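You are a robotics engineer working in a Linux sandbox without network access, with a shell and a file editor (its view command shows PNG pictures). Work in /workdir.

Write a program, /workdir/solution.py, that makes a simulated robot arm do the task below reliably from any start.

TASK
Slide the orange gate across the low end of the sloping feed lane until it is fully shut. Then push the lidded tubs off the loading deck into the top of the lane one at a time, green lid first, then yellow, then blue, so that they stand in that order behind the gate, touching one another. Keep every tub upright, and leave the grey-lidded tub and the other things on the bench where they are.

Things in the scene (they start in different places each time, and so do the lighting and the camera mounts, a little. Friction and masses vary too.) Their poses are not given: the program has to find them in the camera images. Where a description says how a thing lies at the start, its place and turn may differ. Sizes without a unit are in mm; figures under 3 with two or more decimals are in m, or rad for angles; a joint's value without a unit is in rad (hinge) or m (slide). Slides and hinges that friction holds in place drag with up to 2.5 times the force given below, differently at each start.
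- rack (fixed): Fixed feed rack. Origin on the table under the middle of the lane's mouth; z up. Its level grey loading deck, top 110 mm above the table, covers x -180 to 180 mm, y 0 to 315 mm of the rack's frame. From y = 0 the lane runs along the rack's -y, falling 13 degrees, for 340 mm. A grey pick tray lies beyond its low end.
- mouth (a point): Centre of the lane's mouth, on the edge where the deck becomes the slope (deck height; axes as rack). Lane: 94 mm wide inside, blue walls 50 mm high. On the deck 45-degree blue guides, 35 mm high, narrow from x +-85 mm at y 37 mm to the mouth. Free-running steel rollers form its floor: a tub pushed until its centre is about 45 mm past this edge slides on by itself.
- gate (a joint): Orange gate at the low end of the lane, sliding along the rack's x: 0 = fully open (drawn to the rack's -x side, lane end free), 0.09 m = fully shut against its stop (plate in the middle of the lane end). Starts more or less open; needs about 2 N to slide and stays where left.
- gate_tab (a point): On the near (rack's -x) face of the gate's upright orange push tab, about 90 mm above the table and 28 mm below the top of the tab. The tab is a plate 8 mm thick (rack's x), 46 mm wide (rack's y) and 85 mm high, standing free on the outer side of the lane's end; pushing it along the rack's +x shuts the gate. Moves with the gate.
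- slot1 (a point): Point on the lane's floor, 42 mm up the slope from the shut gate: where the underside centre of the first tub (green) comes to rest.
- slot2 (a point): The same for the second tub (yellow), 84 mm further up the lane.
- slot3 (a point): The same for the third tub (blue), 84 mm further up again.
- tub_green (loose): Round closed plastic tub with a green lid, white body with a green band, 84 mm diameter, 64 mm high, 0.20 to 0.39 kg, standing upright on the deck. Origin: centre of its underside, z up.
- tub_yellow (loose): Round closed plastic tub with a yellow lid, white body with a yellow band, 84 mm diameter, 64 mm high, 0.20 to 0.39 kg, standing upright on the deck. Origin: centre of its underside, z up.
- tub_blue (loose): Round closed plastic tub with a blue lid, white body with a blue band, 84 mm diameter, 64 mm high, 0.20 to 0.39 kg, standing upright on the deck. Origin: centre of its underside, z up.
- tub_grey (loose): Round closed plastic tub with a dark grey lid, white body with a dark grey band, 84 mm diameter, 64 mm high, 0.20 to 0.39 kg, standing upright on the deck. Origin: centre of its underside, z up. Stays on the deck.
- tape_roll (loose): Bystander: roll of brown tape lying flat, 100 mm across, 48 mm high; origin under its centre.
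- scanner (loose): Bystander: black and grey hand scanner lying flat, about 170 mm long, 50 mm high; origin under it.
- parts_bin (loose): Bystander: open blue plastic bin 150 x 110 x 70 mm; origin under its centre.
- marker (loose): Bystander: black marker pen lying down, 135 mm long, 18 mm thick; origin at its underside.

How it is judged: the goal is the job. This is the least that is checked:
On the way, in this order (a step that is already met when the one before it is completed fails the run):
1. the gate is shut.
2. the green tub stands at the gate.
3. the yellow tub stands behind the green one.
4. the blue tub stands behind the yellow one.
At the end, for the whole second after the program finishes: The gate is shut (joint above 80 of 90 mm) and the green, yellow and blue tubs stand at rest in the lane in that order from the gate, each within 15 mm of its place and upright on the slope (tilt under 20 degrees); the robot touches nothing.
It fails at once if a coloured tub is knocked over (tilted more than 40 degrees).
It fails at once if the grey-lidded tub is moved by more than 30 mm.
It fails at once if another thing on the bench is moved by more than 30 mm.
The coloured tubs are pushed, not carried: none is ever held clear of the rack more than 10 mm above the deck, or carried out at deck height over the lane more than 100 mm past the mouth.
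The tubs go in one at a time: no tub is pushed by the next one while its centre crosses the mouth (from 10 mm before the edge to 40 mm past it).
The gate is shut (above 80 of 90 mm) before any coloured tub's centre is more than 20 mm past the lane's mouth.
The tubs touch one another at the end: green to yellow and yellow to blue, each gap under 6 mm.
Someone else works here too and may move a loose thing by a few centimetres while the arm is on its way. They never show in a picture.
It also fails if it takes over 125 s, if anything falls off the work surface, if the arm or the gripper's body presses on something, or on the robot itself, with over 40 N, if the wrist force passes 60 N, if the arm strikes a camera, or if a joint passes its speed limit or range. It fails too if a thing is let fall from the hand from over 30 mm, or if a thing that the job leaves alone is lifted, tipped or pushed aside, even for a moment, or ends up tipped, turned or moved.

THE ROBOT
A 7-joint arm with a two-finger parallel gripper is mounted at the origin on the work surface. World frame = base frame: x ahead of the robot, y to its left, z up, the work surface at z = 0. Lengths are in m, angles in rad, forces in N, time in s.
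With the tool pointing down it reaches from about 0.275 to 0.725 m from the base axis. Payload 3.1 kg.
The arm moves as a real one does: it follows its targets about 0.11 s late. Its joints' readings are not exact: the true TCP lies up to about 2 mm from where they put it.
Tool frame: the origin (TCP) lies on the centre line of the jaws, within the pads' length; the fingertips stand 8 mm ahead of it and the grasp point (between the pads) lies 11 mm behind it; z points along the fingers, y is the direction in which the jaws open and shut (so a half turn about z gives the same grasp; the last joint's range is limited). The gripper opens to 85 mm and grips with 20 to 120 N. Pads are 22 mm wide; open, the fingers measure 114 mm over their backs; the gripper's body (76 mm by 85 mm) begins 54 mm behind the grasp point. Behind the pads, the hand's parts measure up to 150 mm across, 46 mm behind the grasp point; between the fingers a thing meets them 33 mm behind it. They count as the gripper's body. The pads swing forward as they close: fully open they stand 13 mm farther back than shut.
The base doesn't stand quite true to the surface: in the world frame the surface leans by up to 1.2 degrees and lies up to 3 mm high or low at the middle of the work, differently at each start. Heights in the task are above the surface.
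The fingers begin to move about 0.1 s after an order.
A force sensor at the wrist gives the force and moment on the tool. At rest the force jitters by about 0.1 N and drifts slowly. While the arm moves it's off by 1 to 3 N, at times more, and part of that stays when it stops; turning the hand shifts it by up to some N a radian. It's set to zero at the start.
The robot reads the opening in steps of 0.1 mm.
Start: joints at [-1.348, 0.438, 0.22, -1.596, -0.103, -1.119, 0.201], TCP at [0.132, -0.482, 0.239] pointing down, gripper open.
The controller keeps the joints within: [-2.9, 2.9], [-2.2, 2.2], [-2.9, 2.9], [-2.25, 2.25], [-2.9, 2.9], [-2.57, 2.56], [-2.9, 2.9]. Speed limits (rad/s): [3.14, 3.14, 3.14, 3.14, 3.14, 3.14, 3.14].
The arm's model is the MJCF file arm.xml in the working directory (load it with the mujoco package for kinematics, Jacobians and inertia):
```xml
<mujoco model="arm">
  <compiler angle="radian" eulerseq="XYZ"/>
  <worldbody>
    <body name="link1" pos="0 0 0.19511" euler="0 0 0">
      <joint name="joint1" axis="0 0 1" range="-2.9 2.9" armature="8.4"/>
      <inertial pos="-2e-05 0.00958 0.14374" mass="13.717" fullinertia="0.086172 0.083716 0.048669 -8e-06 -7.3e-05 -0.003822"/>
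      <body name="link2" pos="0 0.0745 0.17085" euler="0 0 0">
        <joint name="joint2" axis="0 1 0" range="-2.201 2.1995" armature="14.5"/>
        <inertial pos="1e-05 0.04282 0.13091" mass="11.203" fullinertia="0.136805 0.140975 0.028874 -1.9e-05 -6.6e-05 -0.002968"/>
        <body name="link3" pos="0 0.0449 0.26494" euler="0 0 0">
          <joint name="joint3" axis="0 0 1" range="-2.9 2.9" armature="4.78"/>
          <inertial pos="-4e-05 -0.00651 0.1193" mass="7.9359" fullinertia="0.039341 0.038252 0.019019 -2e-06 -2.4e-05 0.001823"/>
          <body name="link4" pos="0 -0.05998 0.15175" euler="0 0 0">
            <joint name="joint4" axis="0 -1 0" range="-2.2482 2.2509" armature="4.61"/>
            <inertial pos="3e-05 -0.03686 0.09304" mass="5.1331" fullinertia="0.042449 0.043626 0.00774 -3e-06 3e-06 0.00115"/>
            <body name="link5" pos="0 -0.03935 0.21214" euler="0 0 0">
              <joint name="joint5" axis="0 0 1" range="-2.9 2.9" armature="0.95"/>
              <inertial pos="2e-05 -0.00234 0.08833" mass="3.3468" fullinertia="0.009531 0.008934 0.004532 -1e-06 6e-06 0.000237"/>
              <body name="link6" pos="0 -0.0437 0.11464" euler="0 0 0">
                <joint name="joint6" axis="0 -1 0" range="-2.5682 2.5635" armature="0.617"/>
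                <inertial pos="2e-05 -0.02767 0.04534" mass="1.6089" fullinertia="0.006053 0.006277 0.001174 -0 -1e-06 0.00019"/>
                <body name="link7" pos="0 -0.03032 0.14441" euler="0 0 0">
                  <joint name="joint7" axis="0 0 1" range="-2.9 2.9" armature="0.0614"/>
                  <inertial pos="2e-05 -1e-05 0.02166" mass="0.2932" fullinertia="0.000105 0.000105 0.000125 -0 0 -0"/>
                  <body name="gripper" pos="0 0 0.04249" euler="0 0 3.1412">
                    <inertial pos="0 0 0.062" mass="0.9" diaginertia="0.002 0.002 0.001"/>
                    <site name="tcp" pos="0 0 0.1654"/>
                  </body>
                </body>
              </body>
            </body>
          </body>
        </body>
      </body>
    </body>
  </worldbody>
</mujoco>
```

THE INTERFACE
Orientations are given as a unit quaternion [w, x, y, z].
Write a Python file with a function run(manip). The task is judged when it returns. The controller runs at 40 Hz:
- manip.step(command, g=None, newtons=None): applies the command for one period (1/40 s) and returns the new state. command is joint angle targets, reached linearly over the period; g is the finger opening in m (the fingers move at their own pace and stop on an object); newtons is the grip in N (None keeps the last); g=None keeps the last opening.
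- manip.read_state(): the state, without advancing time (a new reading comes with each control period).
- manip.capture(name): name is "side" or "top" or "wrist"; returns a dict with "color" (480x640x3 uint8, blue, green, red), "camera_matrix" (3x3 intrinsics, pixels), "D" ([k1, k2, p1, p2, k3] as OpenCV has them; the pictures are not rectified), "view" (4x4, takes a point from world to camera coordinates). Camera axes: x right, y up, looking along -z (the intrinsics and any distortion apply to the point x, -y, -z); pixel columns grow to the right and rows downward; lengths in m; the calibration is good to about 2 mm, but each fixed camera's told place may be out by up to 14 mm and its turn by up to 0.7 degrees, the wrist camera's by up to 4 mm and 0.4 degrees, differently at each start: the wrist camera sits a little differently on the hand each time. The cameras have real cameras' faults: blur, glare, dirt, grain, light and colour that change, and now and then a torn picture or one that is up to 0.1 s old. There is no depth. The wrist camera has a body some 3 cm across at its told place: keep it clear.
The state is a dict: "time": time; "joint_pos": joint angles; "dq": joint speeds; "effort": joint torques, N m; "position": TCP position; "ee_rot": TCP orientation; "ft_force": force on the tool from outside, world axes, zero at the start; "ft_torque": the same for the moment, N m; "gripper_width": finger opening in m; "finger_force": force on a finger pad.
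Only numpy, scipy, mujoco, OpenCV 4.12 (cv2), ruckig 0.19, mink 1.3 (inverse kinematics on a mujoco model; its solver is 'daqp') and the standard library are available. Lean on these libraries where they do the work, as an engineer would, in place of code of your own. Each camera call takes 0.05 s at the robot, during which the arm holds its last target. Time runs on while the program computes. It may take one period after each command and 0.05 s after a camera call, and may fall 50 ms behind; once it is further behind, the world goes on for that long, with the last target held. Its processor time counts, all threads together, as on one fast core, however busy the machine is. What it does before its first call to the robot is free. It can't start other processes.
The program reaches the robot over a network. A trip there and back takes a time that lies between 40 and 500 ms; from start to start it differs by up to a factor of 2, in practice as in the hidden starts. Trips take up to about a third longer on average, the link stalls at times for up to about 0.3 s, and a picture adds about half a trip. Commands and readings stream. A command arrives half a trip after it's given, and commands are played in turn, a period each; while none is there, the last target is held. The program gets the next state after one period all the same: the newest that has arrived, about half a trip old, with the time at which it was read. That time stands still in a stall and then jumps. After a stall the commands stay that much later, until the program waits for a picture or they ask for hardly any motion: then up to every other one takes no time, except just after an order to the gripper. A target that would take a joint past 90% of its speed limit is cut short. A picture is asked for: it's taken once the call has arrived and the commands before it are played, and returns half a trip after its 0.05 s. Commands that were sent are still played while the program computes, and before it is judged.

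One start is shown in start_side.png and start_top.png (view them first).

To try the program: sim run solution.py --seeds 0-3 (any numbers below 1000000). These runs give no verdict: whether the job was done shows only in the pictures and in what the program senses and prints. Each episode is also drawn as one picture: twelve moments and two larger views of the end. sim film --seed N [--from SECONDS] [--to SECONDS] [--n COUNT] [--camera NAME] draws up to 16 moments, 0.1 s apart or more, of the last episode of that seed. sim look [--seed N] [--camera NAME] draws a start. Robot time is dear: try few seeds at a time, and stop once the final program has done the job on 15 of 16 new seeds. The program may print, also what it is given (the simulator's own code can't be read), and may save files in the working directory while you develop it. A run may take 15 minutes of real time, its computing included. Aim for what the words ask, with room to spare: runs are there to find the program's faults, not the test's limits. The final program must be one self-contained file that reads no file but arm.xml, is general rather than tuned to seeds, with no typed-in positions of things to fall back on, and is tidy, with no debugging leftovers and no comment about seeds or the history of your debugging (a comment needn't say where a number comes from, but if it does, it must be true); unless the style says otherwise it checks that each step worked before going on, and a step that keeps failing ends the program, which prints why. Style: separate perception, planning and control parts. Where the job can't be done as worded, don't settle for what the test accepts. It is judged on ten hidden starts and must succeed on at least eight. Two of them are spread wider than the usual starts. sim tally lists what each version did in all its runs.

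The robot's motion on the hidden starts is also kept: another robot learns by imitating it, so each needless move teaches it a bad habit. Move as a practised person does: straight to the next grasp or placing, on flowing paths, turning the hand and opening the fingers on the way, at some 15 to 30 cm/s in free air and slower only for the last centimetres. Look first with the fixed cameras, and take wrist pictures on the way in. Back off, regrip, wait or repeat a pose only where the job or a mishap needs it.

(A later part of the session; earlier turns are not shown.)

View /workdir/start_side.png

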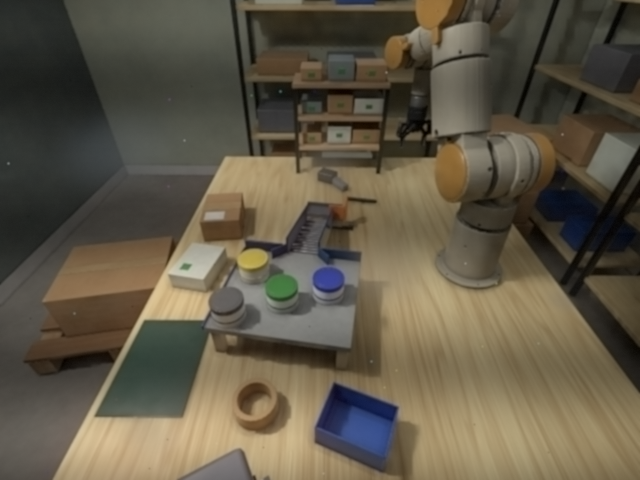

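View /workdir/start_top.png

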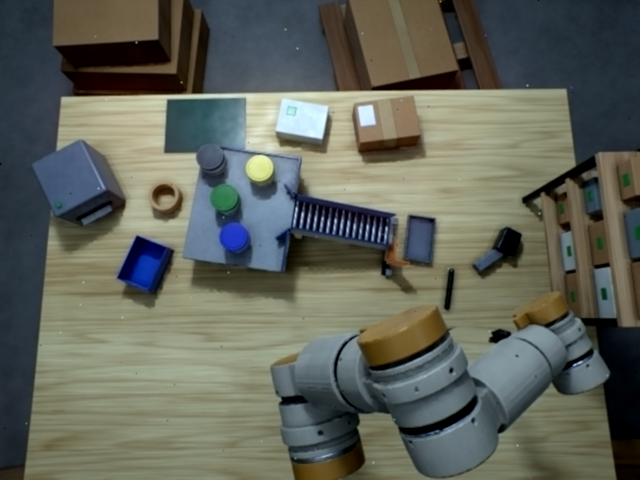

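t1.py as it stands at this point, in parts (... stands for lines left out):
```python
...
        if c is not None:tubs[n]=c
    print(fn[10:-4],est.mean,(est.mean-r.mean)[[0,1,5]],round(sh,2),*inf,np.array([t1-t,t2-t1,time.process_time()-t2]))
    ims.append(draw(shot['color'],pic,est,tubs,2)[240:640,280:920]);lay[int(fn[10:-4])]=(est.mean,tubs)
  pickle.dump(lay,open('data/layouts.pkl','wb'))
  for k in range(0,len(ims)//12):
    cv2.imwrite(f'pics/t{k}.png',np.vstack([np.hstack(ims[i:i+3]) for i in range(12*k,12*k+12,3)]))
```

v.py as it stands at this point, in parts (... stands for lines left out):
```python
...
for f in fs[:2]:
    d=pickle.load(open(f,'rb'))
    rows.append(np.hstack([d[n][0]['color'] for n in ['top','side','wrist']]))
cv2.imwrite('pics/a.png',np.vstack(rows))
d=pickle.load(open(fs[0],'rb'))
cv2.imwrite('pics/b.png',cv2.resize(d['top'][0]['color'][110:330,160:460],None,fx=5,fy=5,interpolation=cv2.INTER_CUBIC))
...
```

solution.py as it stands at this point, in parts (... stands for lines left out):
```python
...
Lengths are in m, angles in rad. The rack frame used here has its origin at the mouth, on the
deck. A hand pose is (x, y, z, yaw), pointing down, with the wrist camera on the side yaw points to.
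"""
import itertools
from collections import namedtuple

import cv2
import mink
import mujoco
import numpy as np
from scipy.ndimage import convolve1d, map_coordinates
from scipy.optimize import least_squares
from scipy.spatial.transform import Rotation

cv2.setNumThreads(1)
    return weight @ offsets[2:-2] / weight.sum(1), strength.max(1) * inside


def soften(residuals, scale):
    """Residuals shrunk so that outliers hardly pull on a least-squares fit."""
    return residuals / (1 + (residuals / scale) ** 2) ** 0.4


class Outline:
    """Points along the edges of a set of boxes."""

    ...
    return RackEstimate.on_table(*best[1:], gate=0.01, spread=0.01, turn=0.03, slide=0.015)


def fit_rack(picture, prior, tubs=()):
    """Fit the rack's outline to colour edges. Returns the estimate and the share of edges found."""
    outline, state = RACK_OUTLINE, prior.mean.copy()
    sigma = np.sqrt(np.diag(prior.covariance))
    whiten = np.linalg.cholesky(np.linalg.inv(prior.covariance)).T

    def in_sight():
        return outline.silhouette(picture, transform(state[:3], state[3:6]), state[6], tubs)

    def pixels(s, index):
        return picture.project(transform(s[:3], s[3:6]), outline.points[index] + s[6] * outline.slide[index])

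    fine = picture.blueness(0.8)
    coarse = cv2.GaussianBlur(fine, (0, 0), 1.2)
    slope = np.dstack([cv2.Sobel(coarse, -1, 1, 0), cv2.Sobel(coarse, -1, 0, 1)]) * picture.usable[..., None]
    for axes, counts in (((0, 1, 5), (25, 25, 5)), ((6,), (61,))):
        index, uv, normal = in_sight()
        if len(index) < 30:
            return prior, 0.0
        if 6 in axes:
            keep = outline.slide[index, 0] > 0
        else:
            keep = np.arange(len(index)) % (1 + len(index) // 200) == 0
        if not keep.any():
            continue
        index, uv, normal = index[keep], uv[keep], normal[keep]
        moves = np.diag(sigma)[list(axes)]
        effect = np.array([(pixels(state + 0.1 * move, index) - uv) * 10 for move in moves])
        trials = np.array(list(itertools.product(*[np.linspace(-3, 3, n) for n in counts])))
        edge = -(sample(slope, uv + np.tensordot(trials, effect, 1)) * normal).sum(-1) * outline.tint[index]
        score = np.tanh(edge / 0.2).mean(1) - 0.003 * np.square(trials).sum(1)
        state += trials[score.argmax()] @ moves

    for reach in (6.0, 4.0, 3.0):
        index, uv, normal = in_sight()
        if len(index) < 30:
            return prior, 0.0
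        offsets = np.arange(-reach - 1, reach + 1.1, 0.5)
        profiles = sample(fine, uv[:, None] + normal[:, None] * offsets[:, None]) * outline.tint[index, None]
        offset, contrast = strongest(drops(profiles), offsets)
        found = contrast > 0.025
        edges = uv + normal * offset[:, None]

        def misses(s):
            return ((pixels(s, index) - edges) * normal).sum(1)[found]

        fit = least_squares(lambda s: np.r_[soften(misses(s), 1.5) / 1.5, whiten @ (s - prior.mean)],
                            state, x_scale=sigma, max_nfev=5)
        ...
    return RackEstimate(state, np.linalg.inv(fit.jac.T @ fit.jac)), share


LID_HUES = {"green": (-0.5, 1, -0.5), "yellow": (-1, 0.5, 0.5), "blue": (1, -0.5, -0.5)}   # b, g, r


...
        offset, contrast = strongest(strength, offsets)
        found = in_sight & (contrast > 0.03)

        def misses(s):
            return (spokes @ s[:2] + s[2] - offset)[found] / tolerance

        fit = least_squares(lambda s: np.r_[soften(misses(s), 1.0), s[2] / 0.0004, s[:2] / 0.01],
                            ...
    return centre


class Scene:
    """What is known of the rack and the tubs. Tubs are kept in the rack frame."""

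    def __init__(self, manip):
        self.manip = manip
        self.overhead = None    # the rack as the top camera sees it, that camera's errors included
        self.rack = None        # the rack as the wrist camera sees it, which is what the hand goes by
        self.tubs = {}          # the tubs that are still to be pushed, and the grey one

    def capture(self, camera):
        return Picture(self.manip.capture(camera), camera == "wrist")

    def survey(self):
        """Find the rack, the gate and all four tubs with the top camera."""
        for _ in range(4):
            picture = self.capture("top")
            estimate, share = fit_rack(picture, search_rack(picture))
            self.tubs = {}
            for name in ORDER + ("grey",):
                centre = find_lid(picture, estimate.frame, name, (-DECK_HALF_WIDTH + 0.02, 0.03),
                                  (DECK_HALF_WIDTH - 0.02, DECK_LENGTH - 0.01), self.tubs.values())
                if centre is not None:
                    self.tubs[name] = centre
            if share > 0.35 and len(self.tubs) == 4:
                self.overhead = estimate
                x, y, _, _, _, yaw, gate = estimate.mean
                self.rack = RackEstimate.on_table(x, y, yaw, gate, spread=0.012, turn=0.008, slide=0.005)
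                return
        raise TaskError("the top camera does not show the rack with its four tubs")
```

```bash
cd /workdir; python - <<'E'
s=open('solution.py').read()
s=s.replace("from scipy.ndimage import convolve1d, map_coordinates\nfrom scipy.optimize import least_squares\n","from scipy.ndimage import convolve1d\n")
a=s.index('def soften');b=s.index('class Outline')
s=s[:a]+'''def robust_fit(A, b, information, pull):
    """Solve A x = b (unit noise, with outliers) under a Gaussian prior centred on pull."""
    x, weight = pull, np.ones(len(b))
    for _ in range(8):
        total = information + (A.T * weight) @ A
        x = np.linalg.solve(total, information @ pull + (A.T * weight) @ b)
        weight = 1 / (1 + (A @ x - b) ** 2) ** 1.5
    return x, total, np.count_nonzero(np.abs(A @ x - b) < 1)


'''+s[b:]
a=s.index('def fit_rack');b=s.index('LID_HUES =')
s=s[:a]+'''def fit_rack(picture, prior, tubs=()):
    """Fit the rack's outline to colour edges. Returns the estimate and the share of edges found."""
    outline, state = RACK_OUTLINE, prior.mean.copy()
    sigma, information = np.sqrt(np.diag(prior.covariance)), np.linalg.inv(prior.covariance)
    blueness = picture.blueness(0.8)

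    def linearise():
        """The outline points in sight, and how their pixels move with the state."""
        index, uv, normal = outline.silhouette(picture, transform(state[:3], state[3:6]), state[6], tubs)
        moved = [picture.project(transform(s[:3], s[3:6]), outline.points[index] + s[6] * outline.slide[index])
                 for s in state + 1e-4 * np.eye(7)]
        return index, uv, normal, (np.array(moved) - uv) / 1e-4

    # A grid search over place and turn, then over the gate's slide, brings the edges within reach.
    smooth = cv2.GaussianBlur(blueness, (0, 0), 1.2)
    slope = cv2.merge([cv2.Sobel(smooth, -1, 1, 0) * picture.usable, cv2.Sobel(smooth, -1, 0, 1) * picture.usable])
    for axes in ([0, 1, 5], [6]):
        index, uv, normal, effect = linearise()
        keep = np.flatnonzero(np.abs(effect[axes]).any((0, 2)))
        if len(keep) < 8:
            continue
        keep = keep[::1 + len(keep) // 160]
        pixels = np.linalg.norm(effect[axes][:, keep], axis=-1).mean(1) * sigma[axes]
        counts = 2 * np.ceil(pixels * 0.9).astype(int).clip(1, (14, 14, 2) if len(axes) > 1 else 40) + 1
        trials = np.array(list(itertools.product(*[np.linspace(-3, 3, n) for n in counts])))
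        shifted = uv[keep] + np.tensordot(trials * sigma[axes], effect[axes][:, keep], 1)
        inward = (-normal * outline.tint[index, None])[keep].astype(np.float32)
        edge = np.einsum("tpk,pk->tp", sample(slope, shifted), inward)
        score = np.tanh(edge / 0.2).mean(1) - 0.003 * np.square(trials).sum(1)
        state[axes] += trials[score.argmax()] * sigma[axes]

    for reach in (6.0, 4.0, 3.0):
        index, uv, normal, effect = linearise()
        if len(index) < 30:
            return prior, 0.0
        offsets = np.arange(-reach - 1, reach + 1.1, 0.5)
        profiles = sample(blueness, uv[:, None] + normal[:, None] * offsets[:, None])
        offset, contrast = strongest(drops(profiles) * outline.tint[index, None], offsets)
        found, noise = contrast > 0.025, 1.5
        change, total, inliers = robust_fit((effect * normal).sum(-1).T[found] / noise, offset[found] / noise,
                                            information, prior.mean - state)
        state += change
    return RackEstimate(state, np.linalg.inv(total)), inliers / len(index)


'''+s[b:]
a=s.index('\n        def misses(s):\n            return (spokes');b=s.index('class Scene')
s=s[:a]+'''        change, _, on_circle = robust_fit(at_height(spokes, 1.0)[found] / tolerance, offset[found] / tolerance,
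                                          np.diag([0.01, 0.01, 0.0004]) ** 2 @ np.diag(np.array([0.01, 0.01, 0.0004]) ** -4), np.zeros(3))
        centre = centre + change[:2]
    find_lid.info = (votes.max(), on_circle, in_sight.sum(), change[2])
    if votes.max() < 0.3 or on_circle < max(22, 0.45 * in_sight.sum()):
        return None
    return centre


'''.replace("np.diag([0.01, 0.01, 0.0004]) ** 2 @ np.diag(np.array([0.01, 0.01, 0.0004]) ** -4)","np.diag(np.array([0.01, 0.01, 0.0004]) ** -2)")+s[b:]
s=s[:s.index('class Scene')]+'''class Scene:
    """What is known of the rack and the tubs. Tubs are kept in the rack frame."""

    DECK = (-DECK_HALF_WIDTH + 0.015, -0.015), (DECK_HALF_WIDTH - 0.015, DECK_LENGTH - 0.005)
    DRIFT = (0.002, 0.002, 0.001, 0.002, 0.002, 0.002, 0.002)   # between two wrist pictures

    def __init__(self, manip):
        self.manip = manip
        self.overhead = None    # the rack as the top camera sees it, that camera's errors included
        self.rack = None        # the rack as the wrist camera sees it, which is what the hand goes by
        self.tubs = {}          # the tubs that are not yet in their slots, and the grey one
        self.seen = set()       # those of them measured in the latest wrist picture

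    def capture(self, camera):
        return Picture(self.manip.capture(camera), camera == "wrist")

    def survey(self):
        """Find the rack, the gate and all four tubs with the top camera."""
        for _ in range(4):
            picture = self.capture("top")
            self.overhead, share = fit_rack(picture, search_rack(picture))
            self.tubs = {}
            for name in ORDER + ("grey",):
                centre = find_lid(picture, self.overhead.frame, name, *self.DECK, self.tubs.values())
                if centre is not None:
                    self.tubs[name] = centre
            if share > 0.3 and len(self.tubs) == 4:
                x, y, _, _, _, yaw, gate = self.overhead.mean
                self.rack = RackEstimate.on_table(x, y, yaw, gate, spread=0.012, turn=0.008, slide=0.005)
                return
        raise TaskError("the top camera does not show the rack with its four tubs")

    def look_at_gate(self):
        """Measure the lane's end and the gate with the wrist camera. True if they were made out."""
        estimate, share = fit_rack(self.capture("wrist"), self.rack.loosened(self.DRIFT))
        if share > 0.35:
            self.rack = estimate
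        return share > 0.35

    def track_tubs(self, picture, frame, names):
        """Find tubs at or near their last places, as someone may have moved them."""
        found = set()
        for name in names:
            low, high = np.clip(self.tubs[name] + [[-0.06], [0.06]], *self.DECK)
            others = [self.tubs[other] for other in self.tubs if other != name and name == "grey"]
            centre = find_lid(picture, frame, name, low, high, others)
            if centre is not None:
                self.tubs[name] = centre
                found.add(name)
        return found

    def look_at_deck(self):
        """Measure the rack and the tubs under the hand with the wrist camera."""
        picture = self.capture("wrist")
        estimate, share = fit_rack(picture, self.rack.loosened(self.DRIFT), self.tubs.values())
        if share > 0.25:
            self.rack = estimate
        self.seen = self.track_tubs(picture, self.rack.frame, sorted(self.tubs, key="grey".__eq__))

    def look_at_lane(self):
        """Check from above that the tubs pushed in are in their slots, and follow the others.

        A tub that has stayed behind on the deck or in the mouth goes back on the waiting list.
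        """
        frame = self.overhead.frame
        for attempt in range(4):
            picture = self.capture("top")
            places = {name: find_lid(picture, frame @ SLOPE, name, (-0.012, GATE_Y), (0.012, 0.0))
                      for name in ORDER if name not in self.tubs}
            astray = [name for name, at in places.items() if at is None or abs(at[1] - SLOTS[name]) > 0.012]
            if not astray:
                self.track_tubs(picture, frame, [name for name in ORDER if name in self.tubs])
                return
            centre = find_lid(picture, frame, astray[0], *self.DECK) if attempt else None
            if centre is not None:
                self.tubs[astray[0]] = centre
                return
        name = astray[0]
        if places[name] is None:
            raise TaskError(f"the {name} tub is seen neither in the lane nor on the deck")
        raise TaskError(f"the {name} tub stands {1000 * (places[name][1] - SLOTS[name]):.0f} mm off its slot")


# ---------------------------------------------------------------------------------------------
# Planning
# ---------------------------------------------------------------------------------------------
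# A tub is pushed with the jaws half open, so that it nests between the two fingers' edges and
# follows the hand round curves. Places on the deck are complex numbers x + iy here.

OPENING = 0.042
FINGER_HALF_WIDTH, FINGERTIP = 0.011, 0.007
LEAD = np.sqrt(TUB_RADIUS ** 2 - (OPENING / 2) ** 2) + FINGER_HALF_WIDTH    # TCP to tub centre
HAND_HALF_DEPTH, HAND_HALF_SPAN = 0.013, OPENING / 2 + 0.022                # below lid height
ENTRY, RELEASE = 0.010j, -0.066j        # a feed runs straight from the one to the other
GUIDE = LANE_HALF_WIDTH + GUIDE_LENGTH * np.exp(0.25j * np.pi) * np.array([0, 0.5, 1])
FRONT_WALL = np.linspace(0.1, DECK_HALF_WIDTH, 4) + 1j * WALL

PUSH_Z, CLEAR_Z, LOOK_Z = 0.028 + FINGERTIP, 0.105 + FINGERTIP, 0.160       # TCP above the deck
FREE_SPEED, DOWN_SPEED, PUSH_SPEED, TOUCH_SPEED = 0.26, 0.14, 0.11, 0.07

IMPOSSIBLE, EXTRA_PUSH, EXTRA_LOOK = 100.0, 0.35, 0.15      # costs, in metres of pushing

# track, heading: the tub's centre and the push direction along the way. gap: room left on landing.
Push = namedtuple("Push", "name track heading gap feeds cost")


def squeeze(clearance, wanted, least, weight):
    """The cost of having less clearance than wanted; with less than least the push is ruled out."""
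    return weight * (1 - clearance / wanted).clip(0) ** 2 + IMPOSSIBLE * (clearance < least)


def segment_distance(points, a, b):
    return np.abs(points - a - (b - a) * ((points - a) / (b - a)).real.clip(0, 1))


class Candidates:
    """Ways of pushing one tub, a row each, with what each costs on an empty deck."""

    def __init__(self, track, heading, gap, cost):
        self.track, self.heading, self.gap, self.cost = track, heading, gap, cost
        self.facing = np.c_[heading[:, 0], heading].conj()
        self.hand = np.c_[track[:, 0] - gap * heading[:, 0], track] - LEAD * self.facing.conj()

    def subset(self, rows):
        return Candidates(self.track[rows], self.heading[rows], self.gap[rows], self.cost[rows])

    def hand_distance(self, point, half_span=HAND_HALF_SPAN):
        local = (point - self.hand) * self.facing
        return np.hypot((np.abs(local.real) - HAND_HALF_DEPTH).clip(0), (np.abs(local.imag) - half_span).clip(0))

    def crowding(self, name, place):
        """The cost of landing near, and passing near, another tub."""
        hand = self.hand_distance(place) - TUB_RADIUS
        apart = np.abs(self.track - place) - 2 * TUB_RADIUS
        closest = np.where(apart < apart[:, :1] - 0.0005, apart, 1.0).min(1)
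        passing = np.minimum(closest, hand.min(1))
        if name == "grey":
            return squeeze(hand[:, 0], 0.020, 0.006, 0.5) + squeeze(passing, 0.020, 0.006, 0.5)
        return squeeze(hand[:, 0], 0.014, 0.004, 0.5) + squeeze(passing, 0.010, -0.025, 0.5)

    def cost_among(self, tubs, name):
        return self.cost + sum(self.crowding(other, at) for other, at in tubs.items() if other != name)

    def push(self, name, row, feeds, cost):
        return Push(name, self.track[row], self.heading[row], self.gap[row], feeds, cost)


class Planner:
    """Chooses pushes, and lays out the hand's routes as lists of (pose, speed) in the world."""

    def __init__(self, rack):
        self.frame, self.yaw, self.gate = rack.frame, rack.mean[5], rack.gate

    def in_world(self, places):
        return complex(*self.frame[:2, 3]) + places * np.exp(1j * self.yaw)

    def candidates(self, track, heading):
        """Cost tracks by length, turning, the rack's walls and edges, and the arm's reach."""
        gap = np.repeat([0.007, 0.012], len(track))
        ways = Candidates(np.tile(track, (2, 1)), np.tile(heading, (2, 1)), gap, None)
        start, steps = track[0, 0], np.abs(np.diff(track))
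        turns = np.abs(np.angle(heading[:, 1:] / heading[:, :-1]))
        folded = np.abs(track.real) + 1j * track.imag
        walls = np.minimum(segment_distance(folded, *GUIDE[[0, -1]]),
                           segment_distance(folded, *FRONT_WALL[[0, -1]])) - TUB_RADIUS
        walls = np.where(walls < walls[:, :1] - 0.0005, walls, 1.0).min(1)
        off_deck = ((track.real < min(start.real, TUB_RADIUS - DECK_HALF_WIDTH) - 1e-4)
                    | (track.real > max(start.real, DECK_HALF_WIDTH - WALL - TUB_RADIUS - 0.003) + 1e-4)
                    | (track.imag > max(start.imag, DECK_LENGTH - TUB_RADIUS) + 1e-4))
        cost = (steps.sum(1) + (0.02 * turns + 0.0006 * turns ** 2 / (steps + 1e-6)).sum(1)
                + squeeze(walls, 0.005, -0.003, 0.2)
                + IMPOSSIBLE * (off_deck | np.c_[turns * 0.015 > steps, off_deck[:, 0]]).any(1))
        posts = np.r_[GUIDE, FRONT_WALL]
        fingers = np.min([ways.hand_distance(post, OPENING / 2 + 0.016).min(1)
                          for post in np.r_[posts, -posts.conj()]], 0)
        reach = np.abs(self.in_world(ways.hand)).max(1)
        ways.cost = (np.tile(cost, 2) + 0.06 * (gap < 0.01) + squeeze(fingers, 0.010, 0.005, 0.3)
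                     + squeeze(0.81 - reach, 0.10, 0.0, 0.4))
        return ways.subset(ways.cost <= max(IMPOSSIBLE, ways.cost.min()))

    def feeds(self, start):
        """Bezier curves from the tub's place into the mouth."""
        entry = ENTRY if start.imag > 0.04 else 1j * (start.imag - 0.03)
        lengths = abs(start - entry) * np.array([0.15, 0.33, 0.55, 0.8])
        angle, a, b = (v.reshape(-1, 1) for v in np.meshgrid(np.radians(np.arange(-96, 97, 12)), lengths, lengths))
        p1, p2, t = start - 1j * np.exp(1j * angle) * a, entry + 1j * b, np.linspace(0, 1, 24)
        track = (1 - t) ** 3 * start + 3 * (1 - t) ** 2 * t * p1 + 3 * (1 - t) * t ** 2 * p2 + t ** 3 * entry
        tangent = (1 - t) ** 2 * (p1 - start) + 2 * (1 - t) * t * (p2 - p1) + t ** 2 * (entry - p2)
        ways = self.candidates(track, np.exp(1j * np.angle(tangent)))
        twist = self.yaw + np.pi / 2 + np.angle(1j * ways.heading) - np.angle(self.in_world(ways.hand[:, 1:]))
        ways.cost += IMPOSSIBLE * (twist > 2.95).any(1)     # the last joint's range
        return ways

    def shoves(self, start):
        """Short straight pushes that leave the tub on the deck, clear of the mouth."""
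        angle, length = (v.reshape(-1, 1) for v in
                         np.meshgrid(np.radians(np.arange(0, 360, 12)), [0.015, 0.03, 0.045, 0.06, 0.08, 0.1]))
        track = start + np.exp(1j * angle) * length * np.linspace(0, 1, 8)
        ways = self.candidates(track, np.exp(1j * angle) * np.ones(8))
        ways.cost += EXTRA_PUSH + IMPOSSIBLE * (ways.track[:, -1].imag < 0.07)
        return ways

    def outlook(self, tubs, feeds):
        """The cost of feeding all waiting tubs in order, a blocked one counting as one more push."""
        total, left = 0.0, dict(tubs)
        for name in (name for name in ORDER if name in tubs):
            ways = feeds(left.pop(name))
            blocked = sum((ways.crowding(other, at) for other, at in left.items() if other != "grey"), 0 * ways.cost)
            relieved = np.minimum(blocked, 1.5 * EXTRA_PUSH + 0.1 * np.log1p(blocked))
            total += (ways.cost + ways.crowding("grey", left["grey"]) + relieved).min()
        return total

    def next_push(self, centres, seen=ORDER):
        """The next tub's feed or, if that is blocked, the push that best makes room for it."""
        tubs = {name: complex(*centre) for name, centre in centres.items()}
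        waiting = [name for name in ORDER if name in tubs]
        if not waiting:
            return None
        name, feeds = waiting[0], functools.cache(self.feeds)
        ways = feeds(tubs[name])
        cost = ways.cost_among(tubs, name)
        direct = ways.push(name, cost.argmin(), True, cost.min())
        if direct.cost < min(ways.cost.min() + EXTRA_PUSH + 0.03, IMPOSSIBLE):
            return direct

        def without(other):
            return {key: at for key, at in tubs.items() if key != other}

        options = [direct._replace(cost=direct.cost + self.outlook(without(name), feeds))]
        for other in waiting[0 if direct.cost >= IMPOSSIBLE else 1:]:
            shoves = self.shoves(tubs[other])
            effort = shoves.cost_among(tubs, other) + EXTRA_LOOK * (other not in seen)
            rows = np.flatnonzero(effort < IMPOSSIBLE)
            ends = shoves.track[:, -1]
            if other == name:
                promise = 3 * np.abs(ends[rows] - 0.5j * DECK_LENGTH)
            else:
                rest = ways.cost_among(without(other), name)
                best = rest.argsort()[:40]
                likely = ways.subset(best)
                promise = np.array([(rest[best] + likely.crowding(other, ends[row])).min() for row in rows])
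            for row in rows[np.argsort(effort[rows] + promise)[:4]]:
                total = effort[row] + self.outlook({**tubs, other: ends[row]}, feeds)
                options.append(shoves.push(other, row, False, total))
        choice = min(options, key=lambda push: push.cost)
        if choice.feeds and direct.cost >= IMPOSSIBLE:
            raise TaskError(f"there is no room to push the {name} tub")
        return choice

    def pose(self, place, z, yaw):
        return np.r_[apply(self.frame, np.array([place.real, place.imag, z])), self.yaw + yaw]

    @staticmethod
    def hand_yaws(push):
        """The hand's turn along a push: the camera stays on the side away from the lane."""
        turn = np.unwrap(np.angle(1j * push.heading))
        if not push.feeds:
            turn -= np.pi * np.floor(turn[0] / np.pi + 0.6)
        return turn + np.pi / 2

    def to_look(self, push):
        """To where the wrist camera sees the tub and the landing place, or the lane is left in view."""
        if push is None:
            return [(self.pose(0.07j, CLEAR_Z + 0.02, np.pi / 2), FREE_SPEED)]
        yaw = self.hand_yaws(push)[0]
        focus = push.track[0] - 0.03 * push.heading[0]
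        return [(self.pose(focus - 0.04 * np.exp(1j * yaw), LOOK_Z, yaw), FREE_SPEED)]

    def push_route(self, push):
        """Down behind the tub, along its track, and up again."""
        yaws, hands = self.hand_yaws(push), push.track - LEAD * push.heading
        landing = hands[0] - push.gap * push.heading[0]
        route = [(self.pose(landing, CLEAR_Z, yaws[0]), FREE_SPEED),
                 (self.pose(landing, PUSH_Z - 0.003, yaws[0]), DOWN_SPEED),
                 (self.pose(hands[0], PUSH_Z, yaws[0]), TOUCH_SPEED)]
        route += [(self.pose(hand, PUSH_Z, yaw), PUSH_SPEED) for hand, yaw in zip(hands[1:], yaws[1:])]
        if push.feeds:
            end = RELEASE + 1j * LEAD
            route.append((self.pose(end, PUSH_Z, yaws[-1]), TOUCH_SPEED))
        else:
            end = hands[-1] - 0.006 * push.heading[-1]
            route += [(self.pose(hands[-1] + 0.003 * push.heading[-1], PUSH_Z, yaws[-1]), TOUCH_SPEED / 2),
                      (self.pose(end, PUSH_Z + 0.002, yaws[-1]), TOUCH_SPEED)]
        return route + [(self.pose(end, CLEAR_Z - 0.01, yaws[-1]), 0.2)]

    def at_tab(self, slide, rise=0.0):
        """The pose in which the shut fingers' edges meet the tab, with the gate slid so far."""
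        place = complex(TAB_POINT[0] + slide - FINGER_HALF_WIDTH, TAB_POINT[1])
        return self.pose(place, TAB_POINT[2] + FINGERTIP + 0.002 + rise, 0.0)


# ---------------------------------------------------------------------------------------------
# Control
# ---------------------------------------------------------------------------------------------

class Arm:
    """Streams smooth motions through waypoints, and stops them on contact."""

    PERIOD = 1 / 40
    BLEND = np.hanning(19) / np.hanning(19).sum()       # rounds off starts, stops and corners
    TURN_RATE = 1.6
    SHOULDER_HEIGHT, HAND_LENGTH, WRIST_REACH = 0.366, 0.352, 0.715

    def __init__(self, manip):
        model = mujoco.MjModel.from_xml_path("arm.xml")
        self.manip, self.state = manip, manip.read_state()
        self.configuration = mink.Configuration(model, self.state["joint_pos"])
        self.hand = mink.FrameTask("tcp", "site", position_cost=1.0, orientation_cost=0.2, lm_damping=1e-3)
        self.posture = mink.PostureTask(model, cost=np.array([0, 0, 0.01, 0, 0.003, 0, 0]) + 1e-4)
        self.posture.set_target(self.state["joint_pos"])
        self.limits = [mink.ConfigurationLimit(model, min_distance_from_limits=0.05)]
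        x_axis = Rotation.from_quat(self.state["ee_rot"], scalar_first=True).as_matrix()[:, 0]
        self.pose = np.r_[self.state["position"], np.arctan2(x_axis[1], x_axis[0])]
        self.slack = self.state["joint_pos"] - self.solve(self.pose)    # eased out as the arm sets off
        self.opening = None

    def orientation(self, pose):
        """Pointing down, but leaning outwards where the arm would otherwise run out of reach."""
        radius = np.hypot(*pose[:2])
        upright = np.sqrt(self.WRIST_REACH ** 2 - (pose[2] + self.HAND_LENGTH - self.SHOULDER_HEIGHT) ** 2)
        lean = 0.008 * np.logaddexp(0, (radius - upright) / 0.008) / self.HAND_LENGTH
        outwards = Rotation.from_rotvec(lean * np.array([pose[1], -pose[0], 0]) / radius)
        return outwards * Rotation.from_euler("xz", (np.pi, pose[3]))

    def solve(self, pose):
        rotation = mink.SO3(self.orientation(pose).as_quat(scalar_first=True))
        self.hand.set_target(mink.SE3.from_rotation_and_translation(rotation, pose[:3]))
        for _ in range(2):
            change = mink.solve_ik(self.configuration, [self.hand, self.posture], 1.0, "daqp",
                                   damping=1e-4, limits=self.limits)
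            self.configuration.integrate_inplace(change, 1.0)
        return self.configuration.q

    def step(self, pose):
        self.pose, self.slack = pose, 0.9 * self.slack
        self.state = self.manip.step(self.solve(pose) + self.slack, g=self.opening)

    def trajectory(self, route):
        poses = np.array([self.pose] + [pose for pose, _ in route])
        legs = np.diff(poses, axis=0)
        durations = np.maximum(np.linalg.norm(legs[:, :3], axis=1) / [speed for _, speed in route],
                               np.abs(legs[:, 3]) / self.TURN_RATE)
        arrivals = np.r_[0, np.cumsum(durations + 1e-6)]
        tail = (len(self.BLEND) // 2 - 1) * self.PERIOD
        times = np.arange(-tail + self.PERIOD, arrivals[-1] + tail + self.PERIOD, self.PERIOD)
        samples = np.stack([np.interp(times, arrivals, column) for column in poses.T], -1)
        return convolve1d(samples, self.BLEND, axis=0, mode="nearest")

    def follow(self, route, opening=None, force_limit=25.0, hold=0.0):
        """Move along the route. Returns None, or the TCP position at which the force passed the limit."""
        self.opening = self.opening if opening is None else opening
        at_rest = self.manip.read_state()["ft_force"]
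        path = self.trajectory(route)
        for pose in itertools.chain(path, [path[-1]] * round(hold / self.PERIOD)):
            self.step(pose)
            if np.linalg.norm(self.state["ft_force"] - at_rest) > force_limit:
                return self.state["position"]
        return None

    def back_off(self, contact, height):
        """After a bump: back to a little short of where it was felt, then up to the given height."""
        back = contact - self.pose[:3]
        clear = contact + 0.005 * back / max(np.linalg.norm(back), 0.002)
        self.follow([(np.r_[clear, self.pose[3]], DOWN_SPEED),
                     (np.r_[clear[:2], max(height, clear[2]), self.pose[3]], DOWN_SPEED)], force_limit=np.inf)


# ---------------------------------------------------------------------------------------------
# The job
# ---------------------------------------------------------------------------------------------

SETTLE = 0.2    # s at rest before a wrist picture, as the arm lags and the picture may be old


def shut_gate(arm, scene):
    """Push the gate until its stop is felt, then move on to the first look at the deck."""
    for _ in range(3):
        planner = Planner(scene.rack)
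        arm.follow([(planner.at_tab(0.0, rise=0.125), FREE_SPEED)], opening=0.0, hold=SETTLE)
        if not any(scene.look_at_gate() for _ in range(2)):
            continue
        planner = Planner(scene.rack)
        behind = planner.gate - 0.015
        onward = planner.to_look(planner.next_push(scene.tubs))
        contact = arm.follow([(planner.at_tab(behind, rise=0.06), FREE_SPEED),
                              (planner.at_tab(behind), DOWN_SPEED),
                              (planner.at_tab(GATE_TRAVEL - 0.010), PUSH_SPEED),
                              (planner.at_tab(GATE_TRAVEL + 0.008), 0.006)], force_limit=14.0, hold=0.8)
        stop = planner.at_tab(GATE_TRAVEL)
        print("gate", contact, stop)
        if contact is not None and np.linalg.norm(contact - stop[:3]) < 0.009:
            away = [(planner.at_tab(GATE_TRAVEL - 0.012, rise=0.003), PUSH_SPEED),
                    (planner.at_tab(GATE_TRAVEL - 0.020, rise=0.07), FREE_SPEED)]
            arm.follow(away + onward, opening=OPENING, force_limit=np.inf)
            return
        arm.back_off(arm.pose[:3] if contact is None else contact, planner.at_tab(0.0, rise=0.07)[2])
    raise TaskError("the gate could not be shut")


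def load_tubs(arm, scene):
    """Look, push and move on to the next look, until all three tubs are seen in their slots."""
    for _ in range(14):
        scene.look_at_lane()
        if not any(name in scene.tubs for name in ORDER):
            return
        scene.look_at_deck()
        planner = Planner(scene.rack)
        push, route, before = planner.next_push(scene.tubs, scene.seen), [], dict(scene.tubs)
        print(round(arm.manip.read_state()["time"], 1), push.name, push.feeds, round(push.cost, 2), scene.seen, {k: (v * 1000).round() for k, v in scene.tubs.items()})
        if push.name in scene.seen:
            route = planner.push_route(push)
            if push.feeds:
                del scene.tubs[push.name]
            else:
                scene.tubs[push.name] = np.array([push.track[-1].real, push.track[-1].imag])
            push = planner.next_push(scene.tubs)
        contact = arm.follow(route + planner.to_look(push))
        if contact is not None:
            print("the hand met something; backing off to look again")
            arm.back_off(contact, planner.pose(0j, LOOK_Z, 0.0)[2])
    raise TaskError("the tubs are still not in the lane after repeated tries")


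def run(manip):
    arm, scene = Arm(manip), Scene(manip)
    try:
        scene.survey()
        shut_gate(arm, scene)
        load_tubs(arm, scene)
    except TaskError as error:
        print(f"Stopped: {error}.")
    else:
        print("Done: the gate is shut and the green, yellow and blue tubs stand behind it.")
'''
s=s.replace("import itertools\n","import functools\nimport itertools\n")
open('solution.py','w').write(s)
E
OMP_NUM_THREADS=1 python t1.py | grep -c XXX
cat > t2.py <<'E'
import solution as S, numpy as np, cv2, pickle, time, sys
lay=pickle.load(open('data/layouts.pkl','rb'))
def sim(mean,tubs,im=None):
    tubs={k:v.copy() for k,v in tubs.items()};pl=S.Planner(S.RackEstimate(mean,np.eye(7)));out=[];worst=0
    P=lambda z:(int(160+z.real*800),int(280-z.imag*800));col={'green':(0,160,0),'yellow':(0,200,230),'blue':(230,0,0),'grey':(90,90,90)}
    if im is not None:
        cv2.rectangle(im,P(-.18+0j),P(.18+.315j),(0,0,0))
        for s in(1,-1):cv2.line(im,P(s*.047+0j),P(s*.085+.037j),(0,0,0),2)
        for k,v in tubs.items():cv2.circle(im,P(complex(*v)),34,col[k],2)
    for i in range(9):
        t=time.process_time()
        try:p=pl.next_push(tubs)
        except S.TaskError as e: out.append('FAIL');break
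        worst=max(worst,time.process_time()-t)
        if p is None:break
        w=S.Candidates(p.track[None],p.heading[None],np.array([p.gap]),np.zeros(1))
        land=min(w.hand_distance(complex(*v))[0,0]-.042 for k,v in tubs.items() if k!=p.name)
        ps=min(np.abs(p.track-complex(*v)).min()-.084 for k,v in tubs.items() if k!=p.name)
        out.append('%s%s(l%d p%d r%d g%d)'%(p.name[0],'' if p.feeds else '-SHOVE',land*1e3,ps*1e3,np.abs(pl.in_world(w.hand)).max()*1e3,p.gap*1e3))
        if im is not None:
            cv2.polylines(im,[np.array([P(z) for z in p.track])],False,col[p.name],2)
            cv2.polylines(im,[np.array([P(w.hand[0,0]+p.heading[0]*complex(a*.013,b*.043)) for a,b in[(1,1),(1,-1),(-1,-1),(-1,1)]])],True,col[p.name],1)
            if not p.feeds:cv2.circle(im,P(p.track[-1]),34,col[p.name],1)
        if p.feeds:del tubs[p.name]
        else:tubs[p.name]=np.array([p.track[-1].real,p.track[-1].imag])
    else: out.append('FAIL-LOOP')
    return out,worst
if __name__=='__main__':
  ims=[]
  for s,(mean,tubs) in lay.items():
    im=np.full((300,320,3),255,np.uint8);o,t=sim(mean,tubs,im);cv2.putText(im,str(s),(0,20),0,.7,0,2);ims.append(im);print(s,*o,round(t,2))
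  cv2.imwrite('pics/a.png',np.vstack([np.hstack(ims[i:i+6]) for i in range(0,36,6)]))
E
OMP_NUM_THREADS=1 python t2.py
```

View /workdir/pics/a.png

```text
0
3 g(l43 p62 r668 g12) y(l76 p10 r628 g12) b(l171 p158 r530 g12) 0.01
4 g(l54 p37 r531 g12) y(l17 p18 r698 g12) b(l35 p47 r575 g12) 0.01
5 y-SHOVE(l21 p36 r600 g12) g(l36 p10 r658 g12) y(l169 p46 r590 g12) b(l23 p60 r719 g12) 0.26
6 b-SHOVE(l26 p57 r550 g12) g(l19 p11 r658 g12) y(l19 p42 r692 g12) b(l203 p179 r516 g12) 0.21
7 g(l52 p42 r680 g12) y(l67 p13 r549 g12) b(l195 p174 r501 g12) 0.01
8 b-SHOVE(l26 p31 r558 g12) g(l20 p8 r679 g12) y(l28 p64 r715 g12) b(l207 p172 r556 g12) 0.19
9 g(l63 p15 r593 g12) y(l49 p17 r614 g12) b(l19 p51 r724 g12) 0.02
10 g(l50 p11 r615 g12) y(l28 p28 r709 g12) b(l206 p174 r549 g12) 0.02
11 g(l20 p36 r717 g12) y(l18 p32 r533 g12) b(l89 p69 r613 g12) 0.02
12 g(l66 p24 r613 g12) y(l17 p38 r744 g12) b(l36 p38 r706 g12) 0.02
13 g(l23 p33 r599 g12) b-SHOVE(l38 p43 r669 g12) y(l25 p13 r678 g12) b(l22 p53 r740 g12) 0.16
14 g(l39 p16 r614 g12) y(l35 p67 r711 g12) b(l206 p162 r545 g12) 0.02
15 g(l101 p9 r563 g12) y(l189 p68 r549 g12) b(l21 p59 r725 g12) 0.02
16 g(l19 p29 r580 g12) y(l19 p50 r732 g12) b(l79 p69 r653 g12) 0.03
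17 g(l16 p28 r749 g12) y(l35 p53 r599 g12) b(l52 p45 r685 g12) 0.02
18 y-SHOVE(l27 p28 r587 g12) g(l24 p33 r732 g12) y(l23 p28 r582 g12) b(l30 p40 r692 g12) 0.34
19 g(l45 p26 r583 g12) y(l25 p39 r700 g12) b(l89 p78 r661 g12) 0.02
20 g(l36 p6 r652 g12) y(l31 p46 r701 g12) b(l227 p166 r551 g12) 0.02
21 b-SHOVE(l42 p68 r574 g12) g(l24 p18 r740 g12) y(l49 p9 r635 g12) b(l169 p168 r568 g12) 0.31
22 b-SHOVE(l35 p38 r637 g12) g(l56 p9 r634 g12) y(l177 p49 r585 g12) b(l29 p67 r725 g12) 0.27
23 g(l20 p37 r745 g12) y(l74 p31 r593 g12) b(l29 p45 r699 g12) 0.02
24 g(l23 p31 r530 g12) y(l38 p19 r553 g12) b(l49 p79 r681 g12) 0.02
25 b-SHOVE(l15 p33 r579 g12) g(l22 p11 r649 g12) y(l21 p41 r752 g12) b(l203 p167 r591 g12) 0.27
26 g(l46 p61 r692 g12) y(l47 p42 r579 g12) b(l83 p80 r598 g12) 0.02
27 g(l48 p31 r521 g12) y(l22 p41 r707 g12) b(l46 p61 r589 g12) 0.02
28 g(l36 p35 r716 g12) y(l22 p40 r602 g12) b(l186 p161 r560 g12) 0.02
29 g(l25 p54 r714 g12) y(l71 p60 r552 g12) b(l41 p48 r602 g12) 0.02
30 g(l48 p33 r548 g12) y(l49 p10 r640 g12) b(l34 p76 r695 g12) 0.03
31 g(l25 p37 r731 g12) y(l41 p13 r680 g12) b(l151 p141 r547 g12) 0.02
32 g(l38 p9 r656 g12) y(l26 p59 r714 g12) b(l168 p148 r546 g12) 0.02
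33 g(l20 p43 r728 g12) y(l96 p10 r626 g12) b(l208 p182 r611 g12) 0.02
34 g(l22 p10 r699 g12) y(l149 p69 r550 g12) b(l25 p40 r740 g12) 0.02
35 g(l62 p25 r568 g12) y(l23 p19 r636 g12) b(l43 p80 r675 g12) 0.02
36 g(l23 p13 r742 g12) y(l24 p33 r574 g12) b(l46 p52 r694 g12) 0.03
37 g(l32 p11 r654 g12) y(l180 p31 r596 g12) b(l38 p77 r726 g12) 0.02
38 g(l52 p43 r556 g12) y(l30 p49 r727 g12) b(l80 p72 r605 g12) 0.02
39 b-SHOVE(l22 p61 r582 g12) g(l35 p10 r668 g12) y(l30 p24 r756 g12) b(l264 p172 r604 g12) 0.25
40 g(l90 p13 r569 g12) y(l197 p61 r511 g12) b(l26 p66 r682 g12) 0.02
41 g(l39 p39 r767 g12) y(l37 p30 r593 g12) b(l92 p81 r697 g12) 0.02
42 g(l45 p45 r586 g12) y(l45 p21 r713 g12) b(l88 p81 r748 g12) 0.02
43 g(l48 p28 r611 g12) y(l80 p36 r619 g12) b(l25 p31 r787 g12) 0.02
44 g(l27 p23 r740 g12) y(l46 p34 r664 g12) b(l200 p164 r574 g12) 0.02
45 g(l68 p56 r549 g12) y(l23 p54 r694 g12) b(l80 p71 r613 g12) 0.02
46 g(l66 p48 r592 g12) y(l24 p12 r656 g12) b(l34 p66 r732 g12) 0.02
47 g(l61 p32 r549 g12) y(l22 p19 r722 g12) b(l55 p73 r568 g12) 0.02
48 g(l84 p54 r500 g12) y(l26 p11 r641 g12) b(l27 p69 r669 g12) 0.02
49 g(l33 p4 r550 g12) y(l147 p67 r533 g12) b(l22 p41 r680 g12) 0.03
50 g(l25 p41 r746 g12) y(l41 p32 r673 g12) b(l186 p143 r569 g12) 0.02
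51 g(l24 p32 r689 g12) y(l29 p11 r600 g12) b(l176 p166 r528 g12) 0.03
52 g(l45 p44 r539 g12) y(l39 p28 r710 g12) b(l21 p30 r641 g12) 0.02
53 g(l35 p35 r606 g12) y(l43 p26 r697 g12) b(l39 p29 r792 g12) 0.02
54 g(l34 p39 r568 g12) y(l33 p75 r739 g12) b(l96 p86 r649 g12) 0.02
55 g(l25 p50 r699 g12) y(l53 p11 r608 g12) b(l186 p160 r551 g12) 0.02
56 g(l41 p10 r610 g12) y(l29 p44 r729 g12) b(l169 p151 r566 g12) 0.02
57 g(l91 p18 r549 g12) y(l41 p19 r643 g12) b(l24 p64 r723 g12) 0.02
58 g(l57 p10 r648 g12) y(l71 p55 r741 g12) b(l165 p153 r561 g12) 0.02
59 g(l36 p39 r513 g12) y(l85 p28 r588 g12) b(l24 p32 r694 g12) 0.02
60 g(l21 p24 r694 g12) y(l45 p49 r559 g12) b(l23 p32 r574 g12) 0.02
61 g(l57 p33 r575 g12) y(l26 p12 r612 g12) b(l19 p51 r694 g12) 0.02
62 g(l37 p51 r573 g12) y(l16 p43 r718 g12) b(l23 p31 r672 g12) 0.02
```

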